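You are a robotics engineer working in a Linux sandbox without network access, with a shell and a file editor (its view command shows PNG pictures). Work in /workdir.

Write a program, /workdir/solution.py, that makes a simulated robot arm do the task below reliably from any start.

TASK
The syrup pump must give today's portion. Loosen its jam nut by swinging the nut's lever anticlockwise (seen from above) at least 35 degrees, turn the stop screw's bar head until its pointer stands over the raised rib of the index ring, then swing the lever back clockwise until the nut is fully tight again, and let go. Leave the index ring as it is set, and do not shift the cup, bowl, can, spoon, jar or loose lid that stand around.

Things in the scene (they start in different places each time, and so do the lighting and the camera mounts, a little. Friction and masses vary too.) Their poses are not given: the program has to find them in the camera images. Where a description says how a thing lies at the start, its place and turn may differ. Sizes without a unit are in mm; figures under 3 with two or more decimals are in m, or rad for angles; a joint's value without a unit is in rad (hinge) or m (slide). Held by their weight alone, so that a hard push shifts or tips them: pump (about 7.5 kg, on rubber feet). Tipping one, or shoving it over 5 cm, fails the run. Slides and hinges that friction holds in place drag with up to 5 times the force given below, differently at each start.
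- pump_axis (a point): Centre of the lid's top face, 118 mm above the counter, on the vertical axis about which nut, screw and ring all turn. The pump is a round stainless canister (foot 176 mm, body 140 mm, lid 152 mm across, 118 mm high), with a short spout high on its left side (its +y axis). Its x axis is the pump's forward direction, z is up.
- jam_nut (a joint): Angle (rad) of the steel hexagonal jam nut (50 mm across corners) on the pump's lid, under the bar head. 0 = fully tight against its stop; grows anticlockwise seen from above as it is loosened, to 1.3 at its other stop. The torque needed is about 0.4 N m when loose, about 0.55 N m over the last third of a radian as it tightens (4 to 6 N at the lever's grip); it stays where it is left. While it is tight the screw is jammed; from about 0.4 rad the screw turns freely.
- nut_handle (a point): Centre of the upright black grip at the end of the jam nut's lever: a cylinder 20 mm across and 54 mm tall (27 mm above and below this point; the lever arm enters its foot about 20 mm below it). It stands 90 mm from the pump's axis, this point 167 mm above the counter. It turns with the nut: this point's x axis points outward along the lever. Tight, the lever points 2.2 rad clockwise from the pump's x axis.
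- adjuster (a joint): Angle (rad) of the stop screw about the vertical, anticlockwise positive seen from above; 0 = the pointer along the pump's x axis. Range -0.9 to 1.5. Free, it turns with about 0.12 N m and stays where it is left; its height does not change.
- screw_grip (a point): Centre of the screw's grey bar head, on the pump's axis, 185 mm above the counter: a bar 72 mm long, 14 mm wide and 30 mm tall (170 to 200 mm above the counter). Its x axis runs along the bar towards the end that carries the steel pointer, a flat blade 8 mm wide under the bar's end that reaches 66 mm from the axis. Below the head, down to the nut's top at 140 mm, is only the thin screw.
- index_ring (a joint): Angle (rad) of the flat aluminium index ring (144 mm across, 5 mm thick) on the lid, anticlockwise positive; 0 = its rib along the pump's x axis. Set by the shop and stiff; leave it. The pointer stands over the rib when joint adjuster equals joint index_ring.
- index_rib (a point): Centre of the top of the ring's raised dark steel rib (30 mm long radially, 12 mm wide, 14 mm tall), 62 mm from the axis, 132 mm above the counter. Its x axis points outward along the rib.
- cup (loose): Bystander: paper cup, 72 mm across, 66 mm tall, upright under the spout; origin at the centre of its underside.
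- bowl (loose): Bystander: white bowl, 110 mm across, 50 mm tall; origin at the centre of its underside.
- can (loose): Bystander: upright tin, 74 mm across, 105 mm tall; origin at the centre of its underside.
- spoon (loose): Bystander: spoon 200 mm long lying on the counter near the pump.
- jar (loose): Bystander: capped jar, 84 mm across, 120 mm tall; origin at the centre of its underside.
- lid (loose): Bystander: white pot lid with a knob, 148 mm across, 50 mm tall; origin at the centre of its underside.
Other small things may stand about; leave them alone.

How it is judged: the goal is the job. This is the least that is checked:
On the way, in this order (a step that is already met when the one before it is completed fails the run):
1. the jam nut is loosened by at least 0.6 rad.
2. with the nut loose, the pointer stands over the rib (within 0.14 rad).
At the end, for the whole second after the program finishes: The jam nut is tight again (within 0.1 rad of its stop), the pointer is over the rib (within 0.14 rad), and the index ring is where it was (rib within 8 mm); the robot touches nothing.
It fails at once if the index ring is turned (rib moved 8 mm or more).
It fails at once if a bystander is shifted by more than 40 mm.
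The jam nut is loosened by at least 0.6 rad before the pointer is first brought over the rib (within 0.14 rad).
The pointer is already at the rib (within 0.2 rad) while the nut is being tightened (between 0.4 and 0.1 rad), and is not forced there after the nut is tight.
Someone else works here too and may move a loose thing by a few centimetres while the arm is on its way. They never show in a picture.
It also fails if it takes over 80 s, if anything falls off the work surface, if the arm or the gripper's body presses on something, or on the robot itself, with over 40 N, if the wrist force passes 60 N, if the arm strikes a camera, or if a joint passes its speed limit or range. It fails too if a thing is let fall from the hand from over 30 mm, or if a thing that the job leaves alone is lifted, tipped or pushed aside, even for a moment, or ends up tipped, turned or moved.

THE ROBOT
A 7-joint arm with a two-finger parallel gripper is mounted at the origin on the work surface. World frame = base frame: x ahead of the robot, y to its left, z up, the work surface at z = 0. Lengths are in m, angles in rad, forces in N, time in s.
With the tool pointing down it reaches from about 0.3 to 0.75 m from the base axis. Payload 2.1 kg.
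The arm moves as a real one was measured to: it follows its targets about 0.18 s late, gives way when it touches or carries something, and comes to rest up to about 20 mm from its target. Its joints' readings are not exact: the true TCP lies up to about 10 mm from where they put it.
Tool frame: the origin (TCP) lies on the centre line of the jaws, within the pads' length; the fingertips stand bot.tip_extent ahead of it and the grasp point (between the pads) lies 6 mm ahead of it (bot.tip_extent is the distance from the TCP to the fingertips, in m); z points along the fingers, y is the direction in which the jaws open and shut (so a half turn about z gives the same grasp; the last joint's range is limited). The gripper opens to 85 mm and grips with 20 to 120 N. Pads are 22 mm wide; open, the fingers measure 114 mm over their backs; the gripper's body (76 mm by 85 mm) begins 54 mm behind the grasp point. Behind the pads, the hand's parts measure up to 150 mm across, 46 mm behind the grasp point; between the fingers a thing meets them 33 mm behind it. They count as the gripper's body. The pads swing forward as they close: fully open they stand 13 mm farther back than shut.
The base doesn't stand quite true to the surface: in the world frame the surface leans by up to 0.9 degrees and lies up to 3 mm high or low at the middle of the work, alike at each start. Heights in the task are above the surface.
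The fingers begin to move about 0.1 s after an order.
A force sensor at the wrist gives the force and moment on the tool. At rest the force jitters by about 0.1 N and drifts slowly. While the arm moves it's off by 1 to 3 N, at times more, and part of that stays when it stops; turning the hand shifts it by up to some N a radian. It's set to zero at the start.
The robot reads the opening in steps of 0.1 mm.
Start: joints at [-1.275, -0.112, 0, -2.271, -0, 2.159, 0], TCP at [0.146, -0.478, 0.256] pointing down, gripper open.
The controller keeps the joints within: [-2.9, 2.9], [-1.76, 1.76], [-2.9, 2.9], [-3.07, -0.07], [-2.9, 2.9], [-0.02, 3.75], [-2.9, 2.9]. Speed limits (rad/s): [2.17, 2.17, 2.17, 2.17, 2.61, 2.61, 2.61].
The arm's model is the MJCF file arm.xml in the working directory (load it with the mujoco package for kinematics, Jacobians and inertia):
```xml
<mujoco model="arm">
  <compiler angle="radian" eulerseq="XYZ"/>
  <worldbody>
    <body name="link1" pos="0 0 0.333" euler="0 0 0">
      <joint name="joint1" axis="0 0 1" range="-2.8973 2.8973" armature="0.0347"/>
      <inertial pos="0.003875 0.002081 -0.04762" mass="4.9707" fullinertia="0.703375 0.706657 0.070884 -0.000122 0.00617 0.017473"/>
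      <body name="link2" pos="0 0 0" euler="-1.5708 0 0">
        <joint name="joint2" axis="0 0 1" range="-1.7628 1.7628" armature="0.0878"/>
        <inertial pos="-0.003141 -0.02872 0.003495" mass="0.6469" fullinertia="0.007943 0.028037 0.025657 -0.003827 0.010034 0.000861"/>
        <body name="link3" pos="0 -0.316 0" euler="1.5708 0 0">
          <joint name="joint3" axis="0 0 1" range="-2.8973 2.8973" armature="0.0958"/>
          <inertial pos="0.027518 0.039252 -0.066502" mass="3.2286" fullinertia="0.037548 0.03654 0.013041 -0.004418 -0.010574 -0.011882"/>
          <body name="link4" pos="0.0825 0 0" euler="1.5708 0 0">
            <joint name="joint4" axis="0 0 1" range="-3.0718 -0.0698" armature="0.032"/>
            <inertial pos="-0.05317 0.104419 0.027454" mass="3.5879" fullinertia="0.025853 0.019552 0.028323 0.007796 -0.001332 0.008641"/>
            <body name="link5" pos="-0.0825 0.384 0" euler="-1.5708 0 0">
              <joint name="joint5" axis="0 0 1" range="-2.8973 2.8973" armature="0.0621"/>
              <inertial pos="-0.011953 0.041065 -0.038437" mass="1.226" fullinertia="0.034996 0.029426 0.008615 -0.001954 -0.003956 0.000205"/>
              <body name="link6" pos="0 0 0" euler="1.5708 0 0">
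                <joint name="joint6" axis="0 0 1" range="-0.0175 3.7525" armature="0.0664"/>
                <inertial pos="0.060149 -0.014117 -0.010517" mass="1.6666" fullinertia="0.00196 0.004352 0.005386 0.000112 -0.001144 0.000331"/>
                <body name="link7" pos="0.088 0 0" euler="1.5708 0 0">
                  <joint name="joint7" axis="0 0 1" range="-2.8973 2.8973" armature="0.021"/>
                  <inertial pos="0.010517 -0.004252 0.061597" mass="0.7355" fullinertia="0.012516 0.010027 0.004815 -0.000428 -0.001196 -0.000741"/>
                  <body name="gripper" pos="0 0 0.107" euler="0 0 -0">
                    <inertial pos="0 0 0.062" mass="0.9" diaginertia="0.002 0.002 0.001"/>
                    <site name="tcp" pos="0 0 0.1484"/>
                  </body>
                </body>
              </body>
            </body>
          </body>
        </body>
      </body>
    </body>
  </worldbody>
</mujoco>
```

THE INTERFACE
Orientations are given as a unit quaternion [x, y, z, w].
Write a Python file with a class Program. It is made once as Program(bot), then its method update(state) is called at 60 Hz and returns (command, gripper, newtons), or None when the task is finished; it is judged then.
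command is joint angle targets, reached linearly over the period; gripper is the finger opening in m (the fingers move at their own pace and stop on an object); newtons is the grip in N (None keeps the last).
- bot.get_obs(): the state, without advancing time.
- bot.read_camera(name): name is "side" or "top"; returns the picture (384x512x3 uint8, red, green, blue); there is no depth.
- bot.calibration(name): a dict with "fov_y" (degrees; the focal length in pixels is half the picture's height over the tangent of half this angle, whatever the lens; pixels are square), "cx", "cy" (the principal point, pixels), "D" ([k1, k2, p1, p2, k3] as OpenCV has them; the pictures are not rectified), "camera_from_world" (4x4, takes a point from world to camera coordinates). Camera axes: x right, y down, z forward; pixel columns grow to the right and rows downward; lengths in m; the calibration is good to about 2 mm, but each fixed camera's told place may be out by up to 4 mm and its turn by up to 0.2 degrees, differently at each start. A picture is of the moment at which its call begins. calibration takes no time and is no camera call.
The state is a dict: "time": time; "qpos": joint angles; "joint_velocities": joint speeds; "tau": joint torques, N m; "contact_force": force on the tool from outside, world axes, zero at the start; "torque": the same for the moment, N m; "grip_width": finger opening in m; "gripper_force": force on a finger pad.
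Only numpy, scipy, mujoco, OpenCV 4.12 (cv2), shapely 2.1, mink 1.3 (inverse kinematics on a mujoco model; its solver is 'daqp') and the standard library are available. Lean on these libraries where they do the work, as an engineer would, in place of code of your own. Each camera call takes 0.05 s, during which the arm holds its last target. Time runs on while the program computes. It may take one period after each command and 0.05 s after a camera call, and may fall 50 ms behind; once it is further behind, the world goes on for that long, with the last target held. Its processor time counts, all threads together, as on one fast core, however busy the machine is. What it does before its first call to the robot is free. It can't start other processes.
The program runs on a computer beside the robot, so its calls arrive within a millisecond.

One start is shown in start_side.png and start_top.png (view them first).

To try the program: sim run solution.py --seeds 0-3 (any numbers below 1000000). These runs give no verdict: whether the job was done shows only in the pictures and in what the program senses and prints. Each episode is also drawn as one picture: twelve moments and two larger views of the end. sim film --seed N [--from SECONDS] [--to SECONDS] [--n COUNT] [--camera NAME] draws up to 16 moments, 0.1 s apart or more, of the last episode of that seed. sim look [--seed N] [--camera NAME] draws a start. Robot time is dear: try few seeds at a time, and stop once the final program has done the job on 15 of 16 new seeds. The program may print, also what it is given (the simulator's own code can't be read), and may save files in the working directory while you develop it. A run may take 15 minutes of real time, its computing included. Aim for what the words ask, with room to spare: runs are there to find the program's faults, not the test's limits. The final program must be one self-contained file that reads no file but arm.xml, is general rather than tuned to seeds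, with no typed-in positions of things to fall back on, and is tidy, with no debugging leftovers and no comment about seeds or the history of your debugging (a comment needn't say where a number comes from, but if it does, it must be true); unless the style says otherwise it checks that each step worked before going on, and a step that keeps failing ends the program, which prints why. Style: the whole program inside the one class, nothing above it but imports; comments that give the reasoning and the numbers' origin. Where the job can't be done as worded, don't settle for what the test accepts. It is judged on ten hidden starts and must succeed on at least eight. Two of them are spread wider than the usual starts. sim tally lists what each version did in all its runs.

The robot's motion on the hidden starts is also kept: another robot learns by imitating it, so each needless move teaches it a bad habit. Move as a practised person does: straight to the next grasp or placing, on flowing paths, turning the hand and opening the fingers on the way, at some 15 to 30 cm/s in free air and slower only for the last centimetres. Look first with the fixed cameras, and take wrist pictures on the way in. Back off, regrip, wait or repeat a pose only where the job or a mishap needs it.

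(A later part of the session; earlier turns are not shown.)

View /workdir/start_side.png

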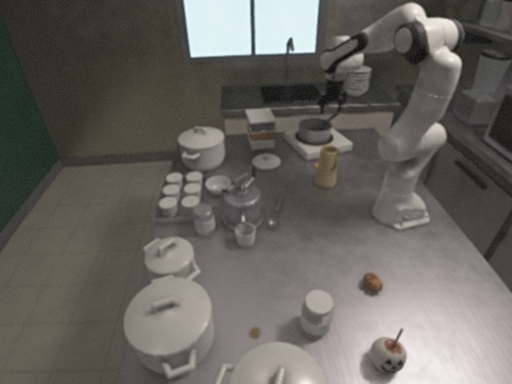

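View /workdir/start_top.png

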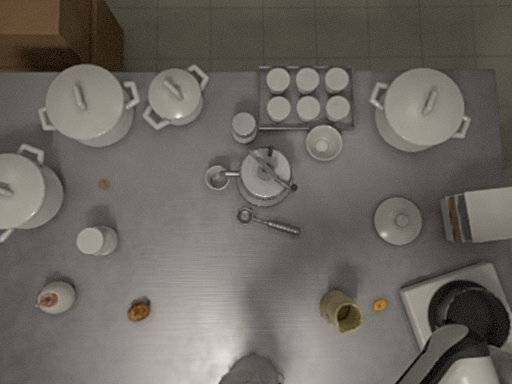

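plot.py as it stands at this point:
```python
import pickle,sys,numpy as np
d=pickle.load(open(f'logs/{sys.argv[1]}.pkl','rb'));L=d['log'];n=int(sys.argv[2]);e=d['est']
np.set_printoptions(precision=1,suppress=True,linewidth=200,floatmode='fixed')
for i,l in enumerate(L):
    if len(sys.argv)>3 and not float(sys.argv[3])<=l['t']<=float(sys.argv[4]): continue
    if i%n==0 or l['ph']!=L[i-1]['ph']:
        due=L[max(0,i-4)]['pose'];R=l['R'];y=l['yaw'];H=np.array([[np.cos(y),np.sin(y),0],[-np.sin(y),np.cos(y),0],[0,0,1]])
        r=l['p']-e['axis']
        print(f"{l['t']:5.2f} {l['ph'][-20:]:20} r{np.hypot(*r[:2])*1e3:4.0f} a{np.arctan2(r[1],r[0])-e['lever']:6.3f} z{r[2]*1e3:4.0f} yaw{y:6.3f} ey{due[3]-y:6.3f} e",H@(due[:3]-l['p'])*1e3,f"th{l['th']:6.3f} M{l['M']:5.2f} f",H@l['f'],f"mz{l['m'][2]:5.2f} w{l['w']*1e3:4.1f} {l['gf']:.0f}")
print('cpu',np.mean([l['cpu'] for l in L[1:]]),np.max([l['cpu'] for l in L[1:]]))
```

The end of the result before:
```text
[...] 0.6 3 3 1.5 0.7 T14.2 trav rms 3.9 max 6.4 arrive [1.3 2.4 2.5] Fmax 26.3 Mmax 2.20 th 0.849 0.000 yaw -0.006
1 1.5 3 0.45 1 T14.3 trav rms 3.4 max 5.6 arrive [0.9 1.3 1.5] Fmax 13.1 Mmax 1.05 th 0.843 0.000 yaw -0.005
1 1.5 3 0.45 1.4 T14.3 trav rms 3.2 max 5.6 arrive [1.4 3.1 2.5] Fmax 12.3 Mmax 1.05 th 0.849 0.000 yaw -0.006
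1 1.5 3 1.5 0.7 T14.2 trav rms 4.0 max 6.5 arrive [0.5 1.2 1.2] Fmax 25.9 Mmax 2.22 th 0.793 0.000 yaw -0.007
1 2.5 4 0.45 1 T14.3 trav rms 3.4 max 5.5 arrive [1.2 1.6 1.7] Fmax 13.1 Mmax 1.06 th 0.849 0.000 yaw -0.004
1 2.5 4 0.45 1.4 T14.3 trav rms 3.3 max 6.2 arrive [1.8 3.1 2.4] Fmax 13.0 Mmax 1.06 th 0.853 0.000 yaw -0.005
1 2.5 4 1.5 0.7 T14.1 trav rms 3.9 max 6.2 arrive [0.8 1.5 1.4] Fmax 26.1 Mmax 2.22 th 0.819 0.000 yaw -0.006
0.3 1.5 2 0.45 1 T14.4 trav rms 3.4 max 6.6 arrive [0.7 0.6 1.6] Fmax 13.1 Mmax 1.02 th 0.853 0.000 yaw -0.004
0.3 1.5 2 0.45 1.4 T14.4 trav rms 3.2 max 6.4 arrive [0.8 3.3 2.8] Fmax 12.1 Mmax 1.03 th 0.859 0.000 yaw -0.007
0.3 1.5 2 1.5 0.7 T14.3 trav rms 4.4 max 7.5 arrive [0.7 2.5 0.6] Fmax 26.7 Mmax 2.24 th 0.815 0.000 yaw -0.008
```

```bash
cd /workdir; python - <<'E'
s=open('endchk.py').read()
i=s.index("    q,a,l,r=");j=s.index("    row=[]")
s=s[:i]+'''    l0=e['lever'];A=l0+np.arange(-.3,.5,.004);out=[]
    for pics in({c:im.astype(float) for c,t,im in d['pics'][:2]},dict(p.pictures)):
        keep=p.pictures;p.pictures=pics;a=p.fit_pump(e['axis'][:2])[1]
        sp=.09*p.radial(A)+e['axis']+[0,0,.18];right=d['side_cal']['camera_from_world'][0,:3]
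        g=p.sample(sp[:,None,None]+np.outer([-.015,-.005,.005],[0,0,1])[:,None]+np.outer(np.arange(-4,5)*.004,right),'side').mean(1)
        sc=-g@np.array([-2,-1,.5,1.5,2,1.5,.5,-1,-2]);out.append((a,A[sc.argmax()]));p.pictures=keep
    Bs=e['rib']+np.arange(-.4,.4,.01);L=d['log']
    W=[round(float(a['w'])*1e3,1) for a,b in zip(L,L[1:]) if a['ph'].endswith('grasp') and not b['ph'].endswith('grasp')]
    T=[l for l in L if l['ph']=='tighten'];Lo=[l for l in L if l['ph']=='loosen'];S=[l for l in L if l['ph']=='set_pointer']
    H=[a for a,b in zip(L,L[1:]) if a['ph'].endswith('grasp/hold') and not b['ph'].endswith('hold')];G=[a for a,b in zip(L,L[1:]) if a['ph'].endswith('grasp') and not b['ph'].endswith('grasp')]
    print(k,"shift",((out[1][0]-out[0][0])*1e3).round(1),f"lever {out[1][1]-out[0][1]:.3f} bar-rib {Bs[p.bar_score(out[1][0],Bs).argmax()]-e['rib']:.2f} W",W,end=' ')
    if T:print(f"nudge {l0-d['lever2']:.3f} swung {Lo[-1]['th']:.2f} end {T[-1]['th']:.3f} M {np.median([l['M'] for l in T if .04<l['th']<.15]):.2f}/{T[-1]['M']:.2f}/{max(l['M'] for l in L if l['ph']=='tighten/release'):.2f} screw {np.median([l['m'][2] for l in S]):.2f} arr",[round(float(np.linalg.norm(l['p']-l['pose'][:3]))*1e3) for l in H],'cen',[round(float((g['p']-h['p'])@np.cross([0,0,1],p.radial(h['yaw'])))*1e3) for g,h in zip(G,H)])
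'''+s[j:]
open('endchk.py','w').write(s)
E
sed -i 's/i-4/i-8/' plot.py; cat solution.py wrap.txt > dev.py; sim run dev.py --seeds 2-4; python plot.py 2 6; python endchk.py 1 2 3 4
```

View /workdir/z.png

```text
seed 2: ran (16.12 s, 0.2 s of it while the program computed)
  peaks (forces smoothed over 0.04 s; joint_speed as a share of its limit): {'wrist_N': 12.52, 'joint_speed': 0.87}
  printed:
    log 2
seed 3: ran (15.77 s, 0.2 s of it while the program computed)
  peaks (forces smoothed over 0.04 s; joint_speed as a share of its limit): {'wrist_N': 11.81, 'joint_speed': 0.67}
  printed:
    log 2
seed 4: ran (16.0 s, 0.15 s of it while the program computed)
  peaks (forces smoothed over 0.04 s; joint_speed as a share of its limit): {'wrist_N': 12.88, 'joint_speed': 0.87}
  printed:
    log 2
seed 2 drawn, picture: /workdir/pics/film_20_2.png
seed 3 drawn, picture: /workdir/pics/film_20_3.png
seed 4 drawn, picture: /workdir/pics/film_20_4.png
3 run
 0.00 loosen/take/travel   r 720 a-0.070 z 249 yaw-1.275 ey 0.000 e [0.0 0.0 0.0] th 0.000 M 0.00 f [0.0 0.0 0.0] mz-0.00 w85.4 0
 0.50 loosen/take/travel   r 720 a-0.070 z 249 yaw-1.275 ey 0.000 e [0.1 0.0 0.2] th 0.000 M 0.00 f [0.2 0.0 0.3] mz 0.01 w85.4 0
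 0.60 loosen/take/travel   r 720 a-0.071 z 247 yaw-1.275 ey 0.000 e [1.0 0.1 1.9] th 0.000 M 0.00 f [ 0.1 -0.1  0.2] mz-0.00 w73.2 0
 0.70 loosen/take/travel   r 716 a-0.071 z 245 yaw-1.270 ey 0.000 e [1.3 0.4 3.8] th 0.000 M 0.00 f [ 0.4 -0.3 -0.0] mz-0.01 w66.0 0
 0.80 loosen/take/travel   r 705 a-0.070 z 245 yaw-1.252 ey 0.001 e [-0.8  1.2  4.0] th 0.000 M 0.00 f [ 1.5 -1.5  0.5] mz-0.01 w66.0 0
 0.90 loosen/take/travel   r 684 a-0.068 z 247 yaw-1.218 ey 0.003 e [-2.8  1.8  2.7] th 0.000 M 0.00 f [ 2.0 -0.1  0.5] mz-0.01 w66.0 0
 1.00 loosen/take/travel   r 656 a-0.066 z 249 yaw-1.169 ey 0.007 e [-3.2  1.5  0.8] th 0.000 M 0.00 f [-0.3  0.1  1.5] mz-0.01 w66.0 0
 1.10 loosen/take/travel   r 628 a-0.066 z 250 yaw-1.109 ey 0.008 e [-2.6  1.4 -0.2] th 0.000 M 0.00 f [0.5 0.4 0.5] mz 0.00 w66.0 0
 1.20 loosen/take/travel   r 600 a-0.067 z 250 yaw-1.041 ey 0.009 e [-2.0  2.4 -0.1] th 0.000 M 0.00 f [-0.2 -0.8 -0.1] mz-0.00 w66.0 0
 1.30 loosen/take/travel   r 574 a-0.067 z 249 yaw-0.967 ey 0.011 e [-1.5  3.8  0.6] th 0.000 M 0.00 f [ 0.9 -0.8 -0.6] mz 0.01 w66.0 0
 1.40 loosen/take/travel   r 546 a-0.067 z 249 yaw-0.887 ey 0.012 e [-1.3  4.4  1.1] th 0.000 M 0.00 f [ 0.9 -0.0 -2.3] mz-0.01 w66.0 0
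 1.50 loosen/take/travel   r 518 a-0.065 z 249 yaw-0.800 ey 0.013 e [-1.2  4.0  1.2] th 0.000 M 0.00 f [ 0.5  1.1 -1.8] mz-0.00 w66.0 0
 1.60 loosen/take/travel   r 491 a-0.064 z 249 yaw-0.708 ey 0.014 e [-1.0  3.8  0.9] th 0.000 M 0.00 f [-1.2  2.0 -0.4] mz-0.00 w66.0 0
 1.70 loosen/take/travel   r 463 a-0.063 z 249 yaw-0.611 ey 0.015 e [-0.5  4.0  0.7] th 0.000 M 0.00 f [-0.1  0.6 -0.7] mz-0.01 w66.0 0
 1.80 loosen/take/travel   r 436 a-0.063 z 249 yaw-0.509 ey 0.017 e [0.2 4.3 0.6] th 0.000 M 0.00 f [-0.3  0.6 -0.3] mz 0.01 w66.0 0
 1.90 loosen/take/travel   r 409 a-0.062 z 248 yaw-0.402 ey 0.018 e [0.9 4.4 0.7] th 0.000 M 0.00 f [-0.4  0.4  1.8] mz-0.01 w66.0 0
 2.00 loosen/take/travel   r 382 a-0.060 z 247 yaw-0.292 ey 0.018 e [1.4 4.4 0.7] th 0.000 M 0.00 f [-2.3  1.4  0.1] mz-0.00 w66.0 0
 2.10 loosen/take/travel   r 355 a-0.058 z 246 yaw-0.177 ey 0.019 e [1.8 4.2 0.7] th 0.000 M 0.00 f [ 0.4  1.1 -0.3] mz-0.01 w66.0 0
 2.20 loosen/take/travel   r 328 a-0.056 z 245 yaw-0.059 ey 0.020 e [2.3 4.0 0.4] th 0.000 M 0.00 f [-0.3  2.6 -0.3] mz-0.01 w66.0 0
 2.30 loosen/take/travel   r 302 a-0.053 z 244 yaw 0.063 ey 0.020 e [2.6 3.8 0.2] th 0.000 M 0.00 f [1.2 0.5 0.4] mz-0.00 w66.0 0
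 2.40 loosen/take/travel   r 276 a-0.051 z 241 yaw 0.187 ey 0.021 e [3.2 3.3 0.7] th 0.000 M 0.00 f [-1.5  1.5  0.5] mz-0.00 w66.0 0
 2.50 loosen/take/travel   r 249 a-0.048 z 238 yaw 0.315 ey 0.021 e [3.6 2.9 0.6] th 0.000 M 0.00 f [-0.7  0.6  0.4] mz-0.00 w66.0 0
 2.60 loosen/take/travel   r 223 a-0.043 z 236 yaw 0.444 ey 0.022 e [ 3.7  2.6 -0.0] th 0.000 M 0.00 f [-0.1  0.9  1.2] mz-0.01 w66.0 0
 2.70 loosen/take/travel   r 197 a-0.037 z 232 yaw 0.576 ey 0.022 e [ 3.8  2.2 -0.7] th 0.000 M 0.00 f [-1.0  1.0 -0.1] mz-0.00 w66.0 0
 2.80 loosen/take/travel   r 172 a-0.030 z 227 yaw 0.709 ey 0.022 e [ 3.9  1.8 -1.1] th 0.000 M 0.00 f [-0.1  1.5 -1.8] mz-0.01 w66.0 0
 2.90 loosen/take/travel   r 147 a-0.022 z 219 yaw 0.842 ey 0.022 e [ 4.1  1.2 -1.6] th 0.000 M 0.00 f [-0.1  2.5  0.2] mz-0.01 w66.0 0
 3.00 loosen/take/travel   r 124 a-0.012 z 210 yaw 0.964 ey 0.020 e [ 3.7  0.8 -2.0] th 0.000 M 0.00 f [ 0.3 -0.0  1.1] mz 0.00 w66.0 0
 3.10 loosen/take/travel   r 107 a-0.002 z 199 yaw 1.055 ey 0.013 e [ 2.4  0.6 -1.7] th 0.000 M 0.00 f [0.9 0.0 0.2] mz 0.01 w66.0 0
 3.20 loosen/take/travel   r  97 a 0.002 z 188 yaw 1.108 ey 0.007 e [ 1.2  0.4 -0.7] th 0.000 M 0.00 f [ 0.1 -0.1  0.4] mz 0.00 w66.0 0
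 3.30 loosen/take/travel   r  92 a 0.002 z 180 yaw 1.131 ey 0.003 e [0.5 0.2 0.5] th 0.000 M 0.00 f [-0.4 -0.1 -0.4] mz 0.00 w66.0 0
 3.40 loosen/take/travel   r  90 a-0.001 z 176 yaw 1.138 ey 0.001 e [ 0.1 -0.1  1.3] th 0.000 M 0.00 f [-0.1  0.1 -0.0] mz 0.00 w66.0 0
 3.42 osen/take/grasp/hold r  90 a-0.002 z 176 yaw 1.139 ey 0.001 e [ 0.1 -0.1  1.4] th 0.000 M 0.00 f [-0.1  0.2 -0.0] mz-0.00 w66.0 0
 3.50 osen/take/grasp/hold r  90 a-0.002 z 176 yaw 1.139 ey 0.001 e [ 0.1 -0.2  1.3] th 0.000 M 0.00 f [-0.2  0.3  0.5] mz-0.01 w66.0 0
 3.57 loosen/take/grasp    r  90 a-0.002 z 176 yaw 1.139 ey 0.001 e [ 0.1 -0.2  1.3] th 0.000 M 0.00 f [0.0 0.0 0.0] mz-0.02 w60.2 0
 3.60 loosen/take/grasp    r  90 a-0.002 z 176 yaw 1.139 ey 0.001 e [ 0.1 -0.2  1.3] th 0.000 M 0.00 f [-0.1  0.1 -0.1] mz-0.01 w55.4 0
 3.70 loosen/take/grasp    r  90 a-0.002 z 176 yaw 1.139 ey 0.001 e [ 0.1 -0.2  1.3] th 0.000 M 0.00 f [-0.3 -0.0  0.1] mz-0.01 w40.3 0
 3.80 loosen/take/grasp    r  91 a 0.036 z 177 yaw 1.134 ey 0.006 e [0.5 3.2 0.3] th 0.000 M 0.00 f [ 3.0 -7.8 -6.1] mz-0.85 w25.3 5
 3.90 loosen/take/grasp    r  91 a 0.066 z 177 yaw 1.132 ey 0.008 e [0.6 5.7 0.0] th 0.000 M 0.00 f [-3.3  0.9  4.0] mz 0.29 w19.0 41
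 3.92 loosen               r  91 a 0.066 z 177 yaw 1.133 ey 0.007 e [ 0.8  5.2 -0.3] th 0.003 M-0.10 f [-4.2  1.7  5.4] mz 0.31 w19.0 41
 4.00 loosen               r  91 a 0.069 z 177 yaw 1.137 ey 0.003 e [ 1.8  3.2 -2.1] th 0.007 M-0.09 f [-2.9  1.5  3.3] mz 0.12 w19.0 40
 4.10 loosen               r  91 a 0.070 z 177 yaw 1.137 ey-0.004 e [-0.2  0.4  0.4] th 0.008 M-0.01 f [-0.3  1.0 -0.5] mz 0.18 w19.0 43
 4.20 loosen               r  91 a 0.076 z 177 yaw 1.145 ey-0.003 e [-0.2  0.1  0.6] th 0.014 M-0.31 f [-0.7  2.3  0.0] mz 0.12 w19.0 43
 4.30 loosen               r  91 a 0.106 z 177 yaw 1.179 ey 0.003 e [-0.1 -0.7  0.6] th 0.044 M-0.29 f [ 0.5  1.8 -0.9] mz 0.03 w19.0 43
 4.40 loosen               r  92 a 0.172 z 177 yaw 1.248 ey 0.009 e [ 0.2 -1.5  0.8] th 0.111 M-0.58 f [-0.7  3.3 -1.3] mz 0.06 w19.0 43
 4.50 loosen               r  93 a 0.260 z 176 yaw 1.341 ey 0.012 e [ 0.6 -1.9  1.0] th 0.202 M-0.73 f [-0.2  4.4  0.2] mz 0.11 w19.0 43
 4.60 loosen               r  94 a 0.353 z 176 yaw 1.439 ey 0.012 e [ 0.8 -2.2  1.1] th 0.297 M-0.51 f [-0.9  3.4 -0.3] mz 0.14 w19.0 43
 4.70 loosen               r  95 a 0.443 z 176 yaw 1.536 ey 0.013 e [ 1.0 -2.6  1.2] th 0.390 M-0.57 f [-1.8  3.8  0.7] mz 0.17 w19.0 43
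 4.80 loosen               r  95 a 0.535 z 176 yaw 1.633 ey 0.013 e [ 1.1 -2.8  1.3] th 0.485 M-0.46 f [-0.9  3.4 -0.9] mz 0.18 w19.0 43
 4.90 loosen               r  96 a 0.628 z 176 yaw 1.731 ey 0.012 e [ 1.1 -2.9  1.4] th 0.582 M-0.53 f [-1.8  4.1 -0.6] mz 0.27 w19.0 43
 5.00 loosen               r  96 a 0.719 z 176 yaw 1.828 ey 0.012 e [ 1.2 -3.0  1.5] th 0.677 M-0.76 f [-1.0  5.4 -2.7] mz 0.29 w19.0 43
 5.10 loosen               r  96 a 0.799 z 176 yaw 1.912 ey 0.009 e [ 1.1 -2.7  1.4] th 0.762 M-0.49 f [-1.0  4.5 -1.5] mz 0.39 w19.0 42
 5.20 loosen               r  97 a 0.850 z 176 yaw 1.964 ey 0.002 e [ 1.0 -2.0  1.2] th 0.815 M-0.51 f [-0.6  4.9 -0.6] mz 0.44 w19.0 42
 5.30 loosen               r  97 a 0.867 z 176 yaw 1.982 ey-0.003 e [ 1.0 -1.5  1.1] th 0.833 M-0.52 f [ 0.3  5.0 -0.1] mz 0.44 w19.0 42
 5.35 loosen/release       r  97 a 0.867 z 176 yaw 1.984 ey-0.004 e [ 1.0 -1.5  1.1] th 0.834 M-0.57 f [0.5 5.2 0.0] mz 0.41 w19.0 42
 5.40 loosen/release       r  97 a 0.867 z 176 yaw 1.984 ey-0.004 e [ 1.0 -1.5  1.1] th 0.834 M-0.60 f [0.7 5.3 0.0] mz 0.42 w19.0 42
 5.50 loosen/release       r  97 a 0.866 z 175 yaw 1.984 ey-0.000 e [-0.0 -0.2  0.3] th 0.832 M-0.33 f [ 0.3  2.1 -0.3] mz 0.03 w25.0 0
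 5.53 _pointer/take/travel r  97 a 0.865 z 175 yaw 1.984 ey-0.000 e [-0.1 -0.2  0.4] th 0.831 M 0.00 f [0.0 0.0 0.0] mz-0.00 w29.8 0
 5.60 _pointer/take/travel r  97 a 0.865 z 175 yaw 1.984 ey-0.000 e [-0.1 -0.2  0.5] th 0.831 M 0.07 f [-0.0 -0.4  0.1] mz 0.00 w39.8 0
 5.70 _pointer/take/travel r  97 a 0.865 z 175 yaw 1.984 ey-0.000 e [-0.1 -0.2  0.5] th 0.831 M 0.08 f [-0.3 -0.5  0.2] mz 0.00 w54.7 0
 5.80 _pointer/take/travel r  97 a 0.866 z 176 yaw 1.982 ey-0.001 e [-0.1 -0.1  1.5] th 0.832 M 0.11 f [-0.4 -0.6 -0.5] mz-0.00 w65.9 0
 5.90 _pointer/take/travel r  96 a 0.868 z 183 yaw 1.965 ey-0.002 e [-0.1  0.1  3.6] th 0.834 M 0.10 f [-1.9 -0.5 -1.6] mz 0.03 w66.0 0
 6.00 _pointer/take/travel r  93 a 0.879 z 201 yaw 1.912 ey-0.009 e [1.1 1.0 5.2] th 0.844 M 0.09 f [-1.7 -0.5 -1.7] mz 0.03 w66.0 0
 6.10 _pointer/take/travel r  83 a 0.893 z 224 yaw 1.806 ey-0.019 e [2.6 2.1 4.2] th 0.855 M-0.06 f [-0.8  0.3  0.8] mz 0.01 w66.0 0
 6.20 _pointer/take/travel r  68 a 0.897 z 243 yaw 1.666 ey-0.030 e [4.4 2.3 2.1] th 0.849 M 0.13 f [ 1.6 -0.9  1.6] mz 0.01 w66.0 0
 6.30 _pointer/take/travel r  54 a 0.852 z 249 yaw 1.517 ey-0.047 e [11.0  2.5  2.6] th 0.785 M 0.04 f [ 0.5 -0.4  1.7] mz 0.00 w66.0 0
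 6.40 _pointer/take/travel r  43 a 0.775 z 244 yaw 1.372 ey-0.066 e [20.2  6.3  3.2] th 0.679 M-0.05 f [0.4 0.8 0.7] mz 0.03 w66.0 0
 6.50 _pointer/take/travel r  29 a 0.786 z 230 yaw 1.248 ey-0.050 e [17.3  8.4  0.9] th 0.631 M 0.04 f [-0.3 -1.8  1.0] mz-0.02 w66.0 0
 6.60 _pointer/take/travel r  11 a 1.091 z 215 yaw 1.164 ey-0.008 e [4.2 2.9 0.7] th 0.697 M-0.04 f [ 2.7  0.2 -1.6] mz-0.05 w66.0 0
 6.70 _pointer/take/travel r   6 a 1.762 z 204 yaw 1.141 ey 0.002 e [-1.4  0.4  1.0] th 2.994 M-0.03 f [ 2.1  0.4 -2.2] mz-0.02 w66.0 0
 6.80 _pointer/take/travel r   6 a 1.864 z 199 yaw 1.140 ey-0.000 e [-1.9  0.4  0.2] th 3.086 M-0.00 f [ 1.4 -1.1 -1.0] mz 0.01 w66.0 0
 6.87 nter/take/grasp/hold r   6 a 1.850 z 199 yaw 1.139 ey-0.001 e [-1.7  0.3 -0.3] th 3.134 M-0.00 f [ 0.7 -0.6 -0.0] mz 0.01 w66.0 0
 6.90 nter/take/grasp/hold r   6 a 1.851 z 199 yaw 1.139 ey-0.001 e [-1.7  0.4 -0.5] th 3.126 M 0.00 f [ 0.6 -0.5  0.0] mz 0.01 w66.0 0
 7.00 nter/take/grasp/hold r   6 a 1.850 z 199 yaw 1.139 ey-0.001 e [-1.7  0.4 -0.6] th 3.123 M-0.00 f [ 0.7 -0.5  0.3] mz 0.00 w62.5 0
 7.02 t_pointer/take/grasp r   6 a 1.849 z 199 yaw 1.139 ey-0.001 e [-1.7  0.4 -0.6] th 3.127 M 0.00 f [0.0 0.0 0.0] mz 0.00 w60.2 0
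 7.10 t_pointer/take/grasp r   6 a 1.849 z 199 yaw 1.139 ey-0.001 e [-1.7  0.4 -0.6] th 3.125 M 0.00 f [-0.1  0.2 -0.1] mz 0.01 w47.9 0
 7.20 t_pointer/take/grasp r   6 a 1.850 z 199 yaw 1.139 ey-0.001 e [-1.7  0.4 -0.6] th 3.125 M 0.00 f [-0.1  0.1 -0.0] mz 0.01 w32.8 0
 7.30 t_pointer/take/grasp r   6 a 1.848 z 199 yaw 1.139 ey-0.001 e [-1.7  0.4 -0.6] th 3.100 M 0.02 f [-0.4 -3.0 -0.2] mz 0.07 w17.7 5
 7.40 t_pointer/take/grasp r   8 a 1.799 z 199 yaw 1.140 ey-0.002 e [-1.8  1.9 -1.1] th 2.552 M 0.41 f [-0.8  1.4  0.9] mz 0.44 w12.7 79
 7.42 set_pointer          r   8 a 1.799 z 199 yaw 1.140 ey-0.002 e [-1.8  1.9 -1.1] th 2.552 M 0.42 f [-0.9  1.3  1.3] mz 0.44 w12.7 79
 7.50 set_pointer          r   8 a 1.799 z 199 yaw 1.140 ey-0.002 e [-1.8  1.6 -1.3] th 2.546 M 0.42 f [-1.1  1.2  1.4] mz 0.42 w12.7 79
 7.60 set_pointer          r   8 a 1.800 z 199 yaw 1.142 ey-0.002 e [-0.0  0.0 -0.1] th 2.549 M 0.38 f [-1.0  0.9 -0.5] mz 0.38 w12.7 78
 7.70 set_pointer          r   8 a 1.800 z 199 yaw 1.139 ey-0.010 e [-0.0  0.0 -0.1] th 2.546 M 0.45 f [-1.1  0.8 -0.7] mz 0.51 w12.7 79
 7.80 set_pointer          r   8 a 1.799 z 199 yaw 1.104 ey-0.022 e [-0.0  0.0 -0.1] th 2.544 M 0.53 f [-1.2  0.5 -1.2] mz 0.55 w12.7 79
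 7.90 set_pointer          r   8 a 1.788 z 199 yaw 1.017 ey-0.027 e [ 0.0  0.1 -0.1] th 2.512 M 0.53 f [-1.2 -1.4 -2.3] mz 0.53 w12.7 79
 8.00 set_pointer          r   8 a 1.778 z 199 yaw 0.901 ey-0.026 e [ 0.0  0.3 -0.1] th 2.444 M 0.52 f [ 0.8 -2.1 -2.8] mz 0.52 w12.7 78
 8.10 set_pointer          r   8 a 1.766 z 199 yaw 0.780 ey-0.024 e [-0.1  0.5 -0.2] th 2.369 M 0.51 f [ 1.5 -2.1 -1.6] mz 0.52 w12.7 78
 8.20 set_pointer          r   9 a 1.752 z 199 yaw 0.661 ey-0.023 e [-0.1  0.6 -0.4] th 2.303 M 0.52 f [ 1.3 -2.8 -2.4] mz 0.53 w12.7 78
 8.30 set_pointer          r   9 a 1.736 z 199 yaw 0.542 ey-0.022 e [-0.1  0.8 -0.4] th 2.236 M 0.51 f [ 1.6 -1.6 -2.7] mz 0.52 w12.7 78
 8.40 set_pointer          r   9 a 1.720 z 199 yaw 0.424 ey-0.022 e [-0.2  0.9 -0.6] th 2.172 M 0.52 f [ 2.1 -2.0 -2.3] mz 0.53 w12.7 78
 8.50 set_pointer          r   9 a 1.700 z 199 yaw 0.305 ey-0.021 e [-0.2  1.0 -0.7] th 2.104 M 0.52 f [ 2.3 -3.2 -2.6] mz 0.52 w12.7 78
 8.60 set_pointer          r   9 a 1.679 z 199 yaw 0.186 ey-0.021 e [-0.2  1.1 -0.9] th 2.033 M 0.51 f [ 2.1 -2.1 -2.7] mz 0.52 w12.7 78
 8.70 set_pointer          r  10 a 1.659 z 199 yaw 0.069 ey-0.021 e [-0.1  1.1 -1.1] th 1.971 M 0.51 f [ 1.8 -1.8 -2.2] mz 0.52 w12.7 78
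 8.80 set_pointer          r  10 a 1.641 z 199 yaw-0.036 ey-0.018 e [-0.2  1.2 -1.3] th 1.917 M 0.50 f [ 1.5 -2.3 -1.8] mz 0.50 w12.7 78
 8.90 set_pointer          r  10 a 1.629 z 199 yaw-0.107 ey-0.011 e [-0.2  1.2 -1.5] th 1.881 M 0.49 f [ 0.7 -2.1 -1.2] mz 0.51 w12.7 78
 9.00 set_pointer          r  10 a 1.624 z 199 yaw-0.134 ey-0.004 e [-0.2  1.1 -1.6] th 1.869 M 0.48 f [ 0.3 -2.4 -1.4] mz 0.49 w12.7 78
 9.07 set_pointer/release  r  10 a 1.622 z 199 yaw-0.137 ey-0.002 e [-0.2  1.1 -1.6] th 1.864 M 0.50 f [ 0.4 -2.5 -1.3] mz 0.51 w12.7 78
 9.10 set_pointer/release  r  10 a 1.622 z 199 yaw-0.137 ey-0.002 e [-0.2  1.1 -1.6] th 1.863 M 0.50 f [ 0.4 -2.3 -1.3] mz 0.51 w12.7 78
 9.20 set_pointer/release  r  10 a 1.585 z 199 yaw-0.136 ey-0.001 e [0.1 0.3 0.4] th 1.773 M 0.19 f [ 0.7 -1.8 -2.4] mz-0.01 w16.2 0
 9.28 tighten/take/travel  r  10 a 1.538 z 198 yaw-0.137 ey-0.001 e [0.4 0.7 1.1] th 1.658 M 0.00 f [0.0 0.0 0.0] mz-0.01 w28.4 0
 9.30 tighten/take/travel  r  10 a 1.538 z 198 yaw-0.137 ey-0.001 e [0.4 0.7 1.1] th 1.658 M-0.00 f [-0.1 -0.0  0.2] mz 0.00 w30.8 0
 9.40 tighten/take/travel  r  10 a 1.542 z 198 yaw-0.137 ey-0.001 e [0.4 0.7 1.1] th 1.668 M-0.01 f [-0.2  0.1  0.6] mz-0.01 w45.9 0
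 9.50 tighten/take/travel  r  10 a 1.551 z 198 yaw-0.137 ey-0.001 e [0.3 0.7 1.2] th 1.687 M-0.02 f [-0.2 -0.1  0.1] mz-0.01 w60.6 0
 9.60 tighten/take/travel  r  10 a 1.559 z 203 yaw-0.145 ey-0.004 e [0.1 0.5 1.6] th 1.701 M 0.00 f [ 0.2 -0.6 -1.2] mz 0.01 w66.0 0
 9.70 tighten/take/travel  r  12 a 1.461 z 216 yaw-0.187 ey-0.007 e [ 0.3 -0.2  2.7] th 1.456 M 0.03 f [ 0.4  0.1 -0.6] mz 0.04 w66.0 0
 9.80 tighten/take/travel  r  20 a 1.176 z 234 yaw-0.294 ey-0.019 e [ 1.1 -1.6  2.9] th 1.058 M 0.01 f [-0.9  0.0  0.4] mz 0.03 w66.0 0
 9.90 tighten/take/travel  r  37 a 1.015 z 248 yaw-0.452 ey-0.025 e [ 1.5 -2.2  0.5] th 0.935 M 0.01 f [-0.3  0.4  1.8] mz 0.00 w66.0 0
10.00 tighten/take/travel  r  57 a 0.949 z 251 yaw-0.623 ey-0.026 e [ 1.2 -2.2 -0.7] th 0.895 M-0.07 f [-0.3 -0.4  3.4] mz-0.01 w66.0 0
10.10 tighten/take/travel  r  77 a 0.915 z 244 yaw-0.794 ey-0.027 e [ 1.4 -2.2 -0.4] th 0.874 M-0.00 f [ 1.5 -0.2  2.1] mz 0.00 w66.0 0
10.20 tighten/take/travel  r  92 a 0.892 z 230 yaw-0.954 ey-0.028 e [ 2.0 -1.8 -1.0] th 0.858 M-0.26 f [ 2.4 -1.6  0.7] mz-0.04 w66.0 0
10.30 tighten/take/travel  r 101 a 0.884 z 211 yaw-1.071 ey-0.019 e [ 0.4 -1.5 -1.9] th 0.852 M-0.11 f [ 3.6 -0.5 -0.8] mz-0.03 w66.0 0
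10.40 tighten/take/travel  r 102 a 0.874 z 194 yaw-1.127 ey-0.009 e [-0.6 -0.7 -1.5] th 0.842 M-0.18 f [ 1.2 -0.9 -1.3] mz-0.00 w66.0 0
10.50 tighten/take/travel  r  99 a 0.866 z 184 yaw-1.147 ey-0.005 e [-0.4  0.1 -1.3] th 0.833 M-0.13 f [-0.1 -0.6 -0.9] mz-0.01 w66.0 0
10.60 tighten/take/travel  r  98 a 0.863 z 179 yaw-1.153 ey-0.004 e [-0.2  0.4 -1.7] th 0.830 M 0.01 f [-0.1  0.0 -0.7] mz-0.00 w66.0 0
10.67 hten/take/grasp/hold r  97 a 0.863 z 178 yaw-1.155 ey-0.003 e [-0.4  0.5 -1.7] th 0.829 M 0.07 f [-0.2  0.4 -0.7] mz-0.01 w66.0 0
10.70 hten/take/grasp/hold r  97 a 0.862 z 178 yaw-1.155 ey-0.003 e [-0.5  0.5 -1.7] th 0.828 M 0.08 f [-0.1  0.4 -0.3] mz 0.01 w66.0 0
10.80 hten/take/grasp/hold r  97 a 0.862 z 178 yaw-1.155 ey-0.003 e [-0.5  0.5 -1.8] th 0.828 M 0.06 f [0.1 0.3 0.1] mz-0.00 w62.5 0
10.82 tighten/take/grasp   r  97 a 0.862 z 178 yaw-1.155 ey-0.003 e [-0.5  0.5 -1.8] th 0.828 M 0.00 f [0.0 0.0 0.0] mz-0.01 w60.2 0
10.90 tighten/take/grasp   r  97 a 0.862 z 178 yaw-1.155 ey-0.003 e [-0.5  0.5 -1.8] th 0.828 M-0.02 f [ 0.0 -0.1  0.0] mz-0.00 w47.9 0
11.00 tighten/take/grasp   r  97 a 0.862 z 178 yaw-1.155 ey-0.003 e [-0.5  0.5 -1.8] th 0.828 M 0.00 f [-0.0 -0.0 -0.0] mz-0.00 w32.8 0
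11.10 tighten/take/grasp   r  97 a 0.862 z 178 yaw-1.155 ey-0.003 e [-0.6  0.5 -1.8] th 0.829 M-0.06 f [-0.2  0.1  0.1] mz-0.04 w19.1 40
11.17 tighten              r  97 a 0.863 z 178 yaw-1.155 ey-0.003 e [-0.5  0.4 -1.9] th 0.829 M-0.11 f [-0.2 -0.3  0.4] mz-0.04 w19.1 40
11.20 tighten              r  97 a 0.863 z 178 yaw-1.155 ey-0.003 e [-0.6  0.4 -1.9] th 0.829 M-0.10 f [-0.2 -0.3  0.4] mz-0.05 w19.1 40
11.30 tighten              r  97 a 0.863 z 178 yaw-1.155 ey-0.001 e [-0.0 -0.1 -0.0] th 0.829 M-0.11 f [-0.1 -0.5  0.0] mz-0.01 w19.1 40
11.40 tighten              r  97 a 0.861 z 178 yaw-1.170 ey-0.009 e [-0.0 -2.0 -0.1] th 0.827 M 0.25 f [ 0.2  1.0 -0.9] mz 0.10 w19.1 39
11.50 tighten              r  97 a 0.822 z 178 yaw-1.214 ey-0.018 e [-0.1 -3.0 -0.1] th 0.786 M 0.47 f [-0.1  1.6 -1.0] mz 0.11 w19.1 39
11.60 tighten              r  97 a 0.750 z 178 yaw-1.292 ey-0.022 e [-0.1 -3.7 -0.1] th 0.710 M 0.48 f [ 0.3  2.1 -1.9] mz 0.07 w19.1 39
11.70 tighten              r  96 a 0.659 z 178 yaw-1.389 ey-0.024 e [-0.1 -4.1 -0.2] th 0.615 M 0.37 f [ 0.0  1.7 -2.3] mz 0.02 w19.1 39
11.80 tighten              r  96 a 0.562 z 178 yaw-1.491 ey-0.023 e [-0.0 -4.0 -0.3] th 0.514 M 0.29 f [ 0.0  1.8 -1.2] mz-0.10 w19.1 40
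11.90 tighten              r  95 a 0.467 z 178 yaw-1.591 ey-0.022 e [ 0.1 -4.1 -0.5] th 0.415 M 0.38 f [ 1.4  2.5 -1.4] mz-0.12 w19.1 40
12.00 tighten              r  95 a 0.373 z 178 yaw-1.689 ey-0.023 e [ 0.4 -4.2 -0.6] th 0.318 M 0.27 f [ 0.6  2.2 -0.9] mz-0.19 w19.1 40
12.10 tighten              r  94 a 0.298 z 178 yaw-1.768 ey-0.017 e [ 0.6 -3.8 -0.8] th 0.241 M 0.33 f [-0.3  3.0 -2.7] mz-0.26 w19.1 40
12.20 tighten              r  93 a 0.250 z 178 yaw-1.821 ey-0.012 e [ 0.8 -3.7 -1.0] th 0.191 M 0.61 f [-0.2  4.5 -2.5] mz-0.27 w19.0 40
12.30 tighten              r  93 a 0.219 z 178 yaw-1.854 ey-0.011 e [ 0.9 -3.7 -1.3] th 0.160 M 0.67 f [-0.0  4.8 -1.7] mz-0.27 w19.0 40
12.40 tighten              r  93 a 0.198 z 178 yaw-1.876 ey-0.010 e [ 0.9 -3.7 -1.6] th 0.139 M 0.62 f [-0.8  4.6 -1.5] mz-0.30 w19.0 40
12.50 tighten              r  93 a 0.181 z 178 yaw-1.894 ey-0.009 e [ 0.9 -3.6 -1.8] th 0.121 M 0.78 f [ 0.0  5.6 -1.7] mz-0.33 w19.0 40
12.60 tighten              r  93 a 0.164 z 178 yaw-1.911 ey-0.009 e [ 0.9 -3.6 -2.0] th 0.103 M 0.76 f [-0.0  5.8 -1.9] mz-0.37 w19.0 40
12.70 tighten              r  92 a 0.147 z 179 yaw-1.928 ey-0.009 e [ 1.0 -3.5 -2.2] th 0.086 M 0.81 f [ 0.0  6.2 -0.8] mz-0.41 w19.0 40
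12.80 tighten              r  92 a 0.130 z 179 yaw-1.945 ey-0.009 e [ 1.0 -3.5 -2.5] th 0.069 M 0.85 f [-0.9  6.6 -1.0] mz-0.44 w19.0 40
12.90 tighten              r  92 a 0.113 z 179 yaw-1.962 ey-0.009 e [ 1.0 -3.5 -2.6] th 0.052 M 0.78 f [-0.7  6.4 -0.9] mz-0.47 w19.0 40
13.00 tighten              r  92 a 0.097 z 179 yaw-1.979 ey-0.009 e [ 0.9 -3.5 -2.7] th 0.035 M 0.93 f [-0.0  7.3 -1.0] mz-0.49 w19.0 40
13.10 tighten              r  92 a 0.080 z 179 yaw-1.996 ey-0.009 e [ 0.9 -3.5 -2.9] th 0.018 M 0.97 f [-0.5  7.6 -1.0] mz-0.52 w19.0 40
13.20 tighten              r  91 a 0.063 z 179 yaw-2.013 ey-0.009 e [ 1.0 -3.5 -3.1] th 0.001 M 1.03 f [ 0.0  8.1 -0.8] mz-0.54 w19.0 40
13.27 tighten/release      r  91 a 0.057 z 179 yaw-2.024 ey-0.009 e [ 1.0 -3.9 -3.2] th-0.006 M 1.18 f [-1.4  9.5 -2.3] mz-0.66 w19.0 39
13.30 tighten/release      r  91 a 0.057 z 179 yaw-2.029 ey-0.010 e [ 1.0 -4.4 -3.2] th-0.006 M 1.26 f [-0.7  9.4 -1.1] mz-0.51 w19.0 39
13.40 tighten/release      r  91 a 0.063 z 179 yaw-2.033 ey 0.009 e [-0.1 -0.5 -0.0] th 0.000 M 0.41 f [ 0.5  2.8 -1.8] mz-0.05 w22.6 0
13.45 withdraw/travel      r  92 a 0.053 z 178 yaw-2.030 ey 0.006 e [-0.2  0.3  0.4] th-0.009 M 0.00 f [0.0 0.0 0.0] mz 0.01 w29.8 0
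13.50 withdraw/travel      r  92 a 0.044 z 178 yaw-2.029 ey 0.005 e [-0.3  1.1  0.3] th-0.018 M-0.04 f [ 0.0 -0.3  0.3] mz 0.02 w37.3 0
13.60 withdraw/travel      r  91 a 0.042 z 179 yaw-2.028 ey 0.004 e [-0.2  1.4  0.1] th-0.021 M-0.13 f [ 0.2 -0.9  0.4] mz 0.02 w52.2 0
13.70 withdraw/travel      r  91 a 0.044 z 180 yaw-2.027 ey 0.003 e [-0.1  1.2  0.3] th-0.018 M-0.04 f [ 0.2 -0.3 -0.2] mz 0.01 w65.5 0
13.80 withdraw/travel      r  92 a 0.044 z 186 yaw-2.021 ey-0.003 e [-0.2  1.1  1.4] th-0.018 M-0.07 f [-0.1 -0.5 -1.1] mz 0.01 w66.0 0
13.90 withdraw/travel      r  98 a 0.045 z 202 yaw-2.021 ey-0.003 e [0.7 0.8 2.8] th-0.013 M-0.11 f [-1.1 -0.7 -0.1] mz 0.02 w66.0 0
14.00 withdraw/travel      r 109 a 0.046 z 220 yaw-2.023 ey-0.001 e [1.6 0.1 1.5] th-0.006 M-0.13 f [-0.1 -0.7  1.5] mz 0.01 w66.0 0
14.10 withdraw/travel      r 120 a 0.042 z 234 yaw-2.026 ey 0.002 e [0.6 0.0 0.2] th-0.004 M 0.13 f [0.6 0.6 1.3] mz-0.01 w66.0 0
14.20 withdraw/travel      r 128 a 0.035 z 242 yaw-2.027 ey 0.003 e [-0.3  0.6  0.2] th-0.009 M-0.01 f [ 0.7 -0.1  1.4] mz 0.02 w66.0 0
14.30 withdraw/travel      r 131 a 0.029 z 247 yaw-2.026 ey 0.002 e [-0.2  1.2  0.8] th-0.013 M-0.13 f [ 0.0 -0.6  0.4] mz 0.01 w66.0 0
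14.37 withdraw/hold        r 131 a 0.028 z 248 yaw-2.026 ey 0.002 e [-0.0  1.4  1.0] th-0.015 M-0.07 f [-0.1 -0.4  0.3] mz 0.01 w66.0 0
14.40 withdraw/hold        r 131 a 0.027 z 248 yaw-2.026 ey 0.002 e [0.0 1.5 1.0] th-0.015 M-0.06 f [ 0.0 -0.3  0.2] mz 0.02 w66.0 0
14.50 withdraw/hold        r 131 a 0.027 z 248 yaw-2.026 ey 0.002 e [0.1 1.5 1.1] th-0.015 M-0.09 f [-0.1 -0.4  0.2] mz 0.01 w66.0 0
14.52                      r 131 a 0.027 z 248 yaw-2.026 ey 0.002 e [0.1 1.5 1.1] th-0.015 M-0.09 f [-0.1 -0.5  0.0] mz 0.03 w66.0 0
cpu 0.00015169225147579932 0.0013854410000000428
1 shift [-0.5  0.6] lever 0.008 bar-rib -0.14 W [19.0, 13.1, 19.0] nudge 0.000 swung 0.81 end -0.012 M 0.39/0.71/1.03 screw 0.24 arr [3, 3, 3] cen [9, -12, 2]
2 shift [ 0.2 -0.6] lever 0.000 bar-rib -0.12 W [19.0, 12.7, 19.1] nudge 0.003 swung 0.83 end -0.006 M 0.79/1.12/1.47 screw 0.52 arr [1, 2, 2] cen [-6, -2, 0]
Traceback (most recent call last):
  File "/workdir/endchk.py", line 5, in <module>
    d=pickle.load(open(f'logs/{k}.pkl','rb'));e=d['est'];p=solution.Program.__new__(solution.Program);p.bot=Bot(d);p.pictures={};p.photograph('top',3);p.photograph('side',1)
                  ~~~~^^^^^^^^^^^^^^^^^^^^^^
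FileNotFoundError: [Errno 2] No such file or directory: 'logs/3.pkl'
```

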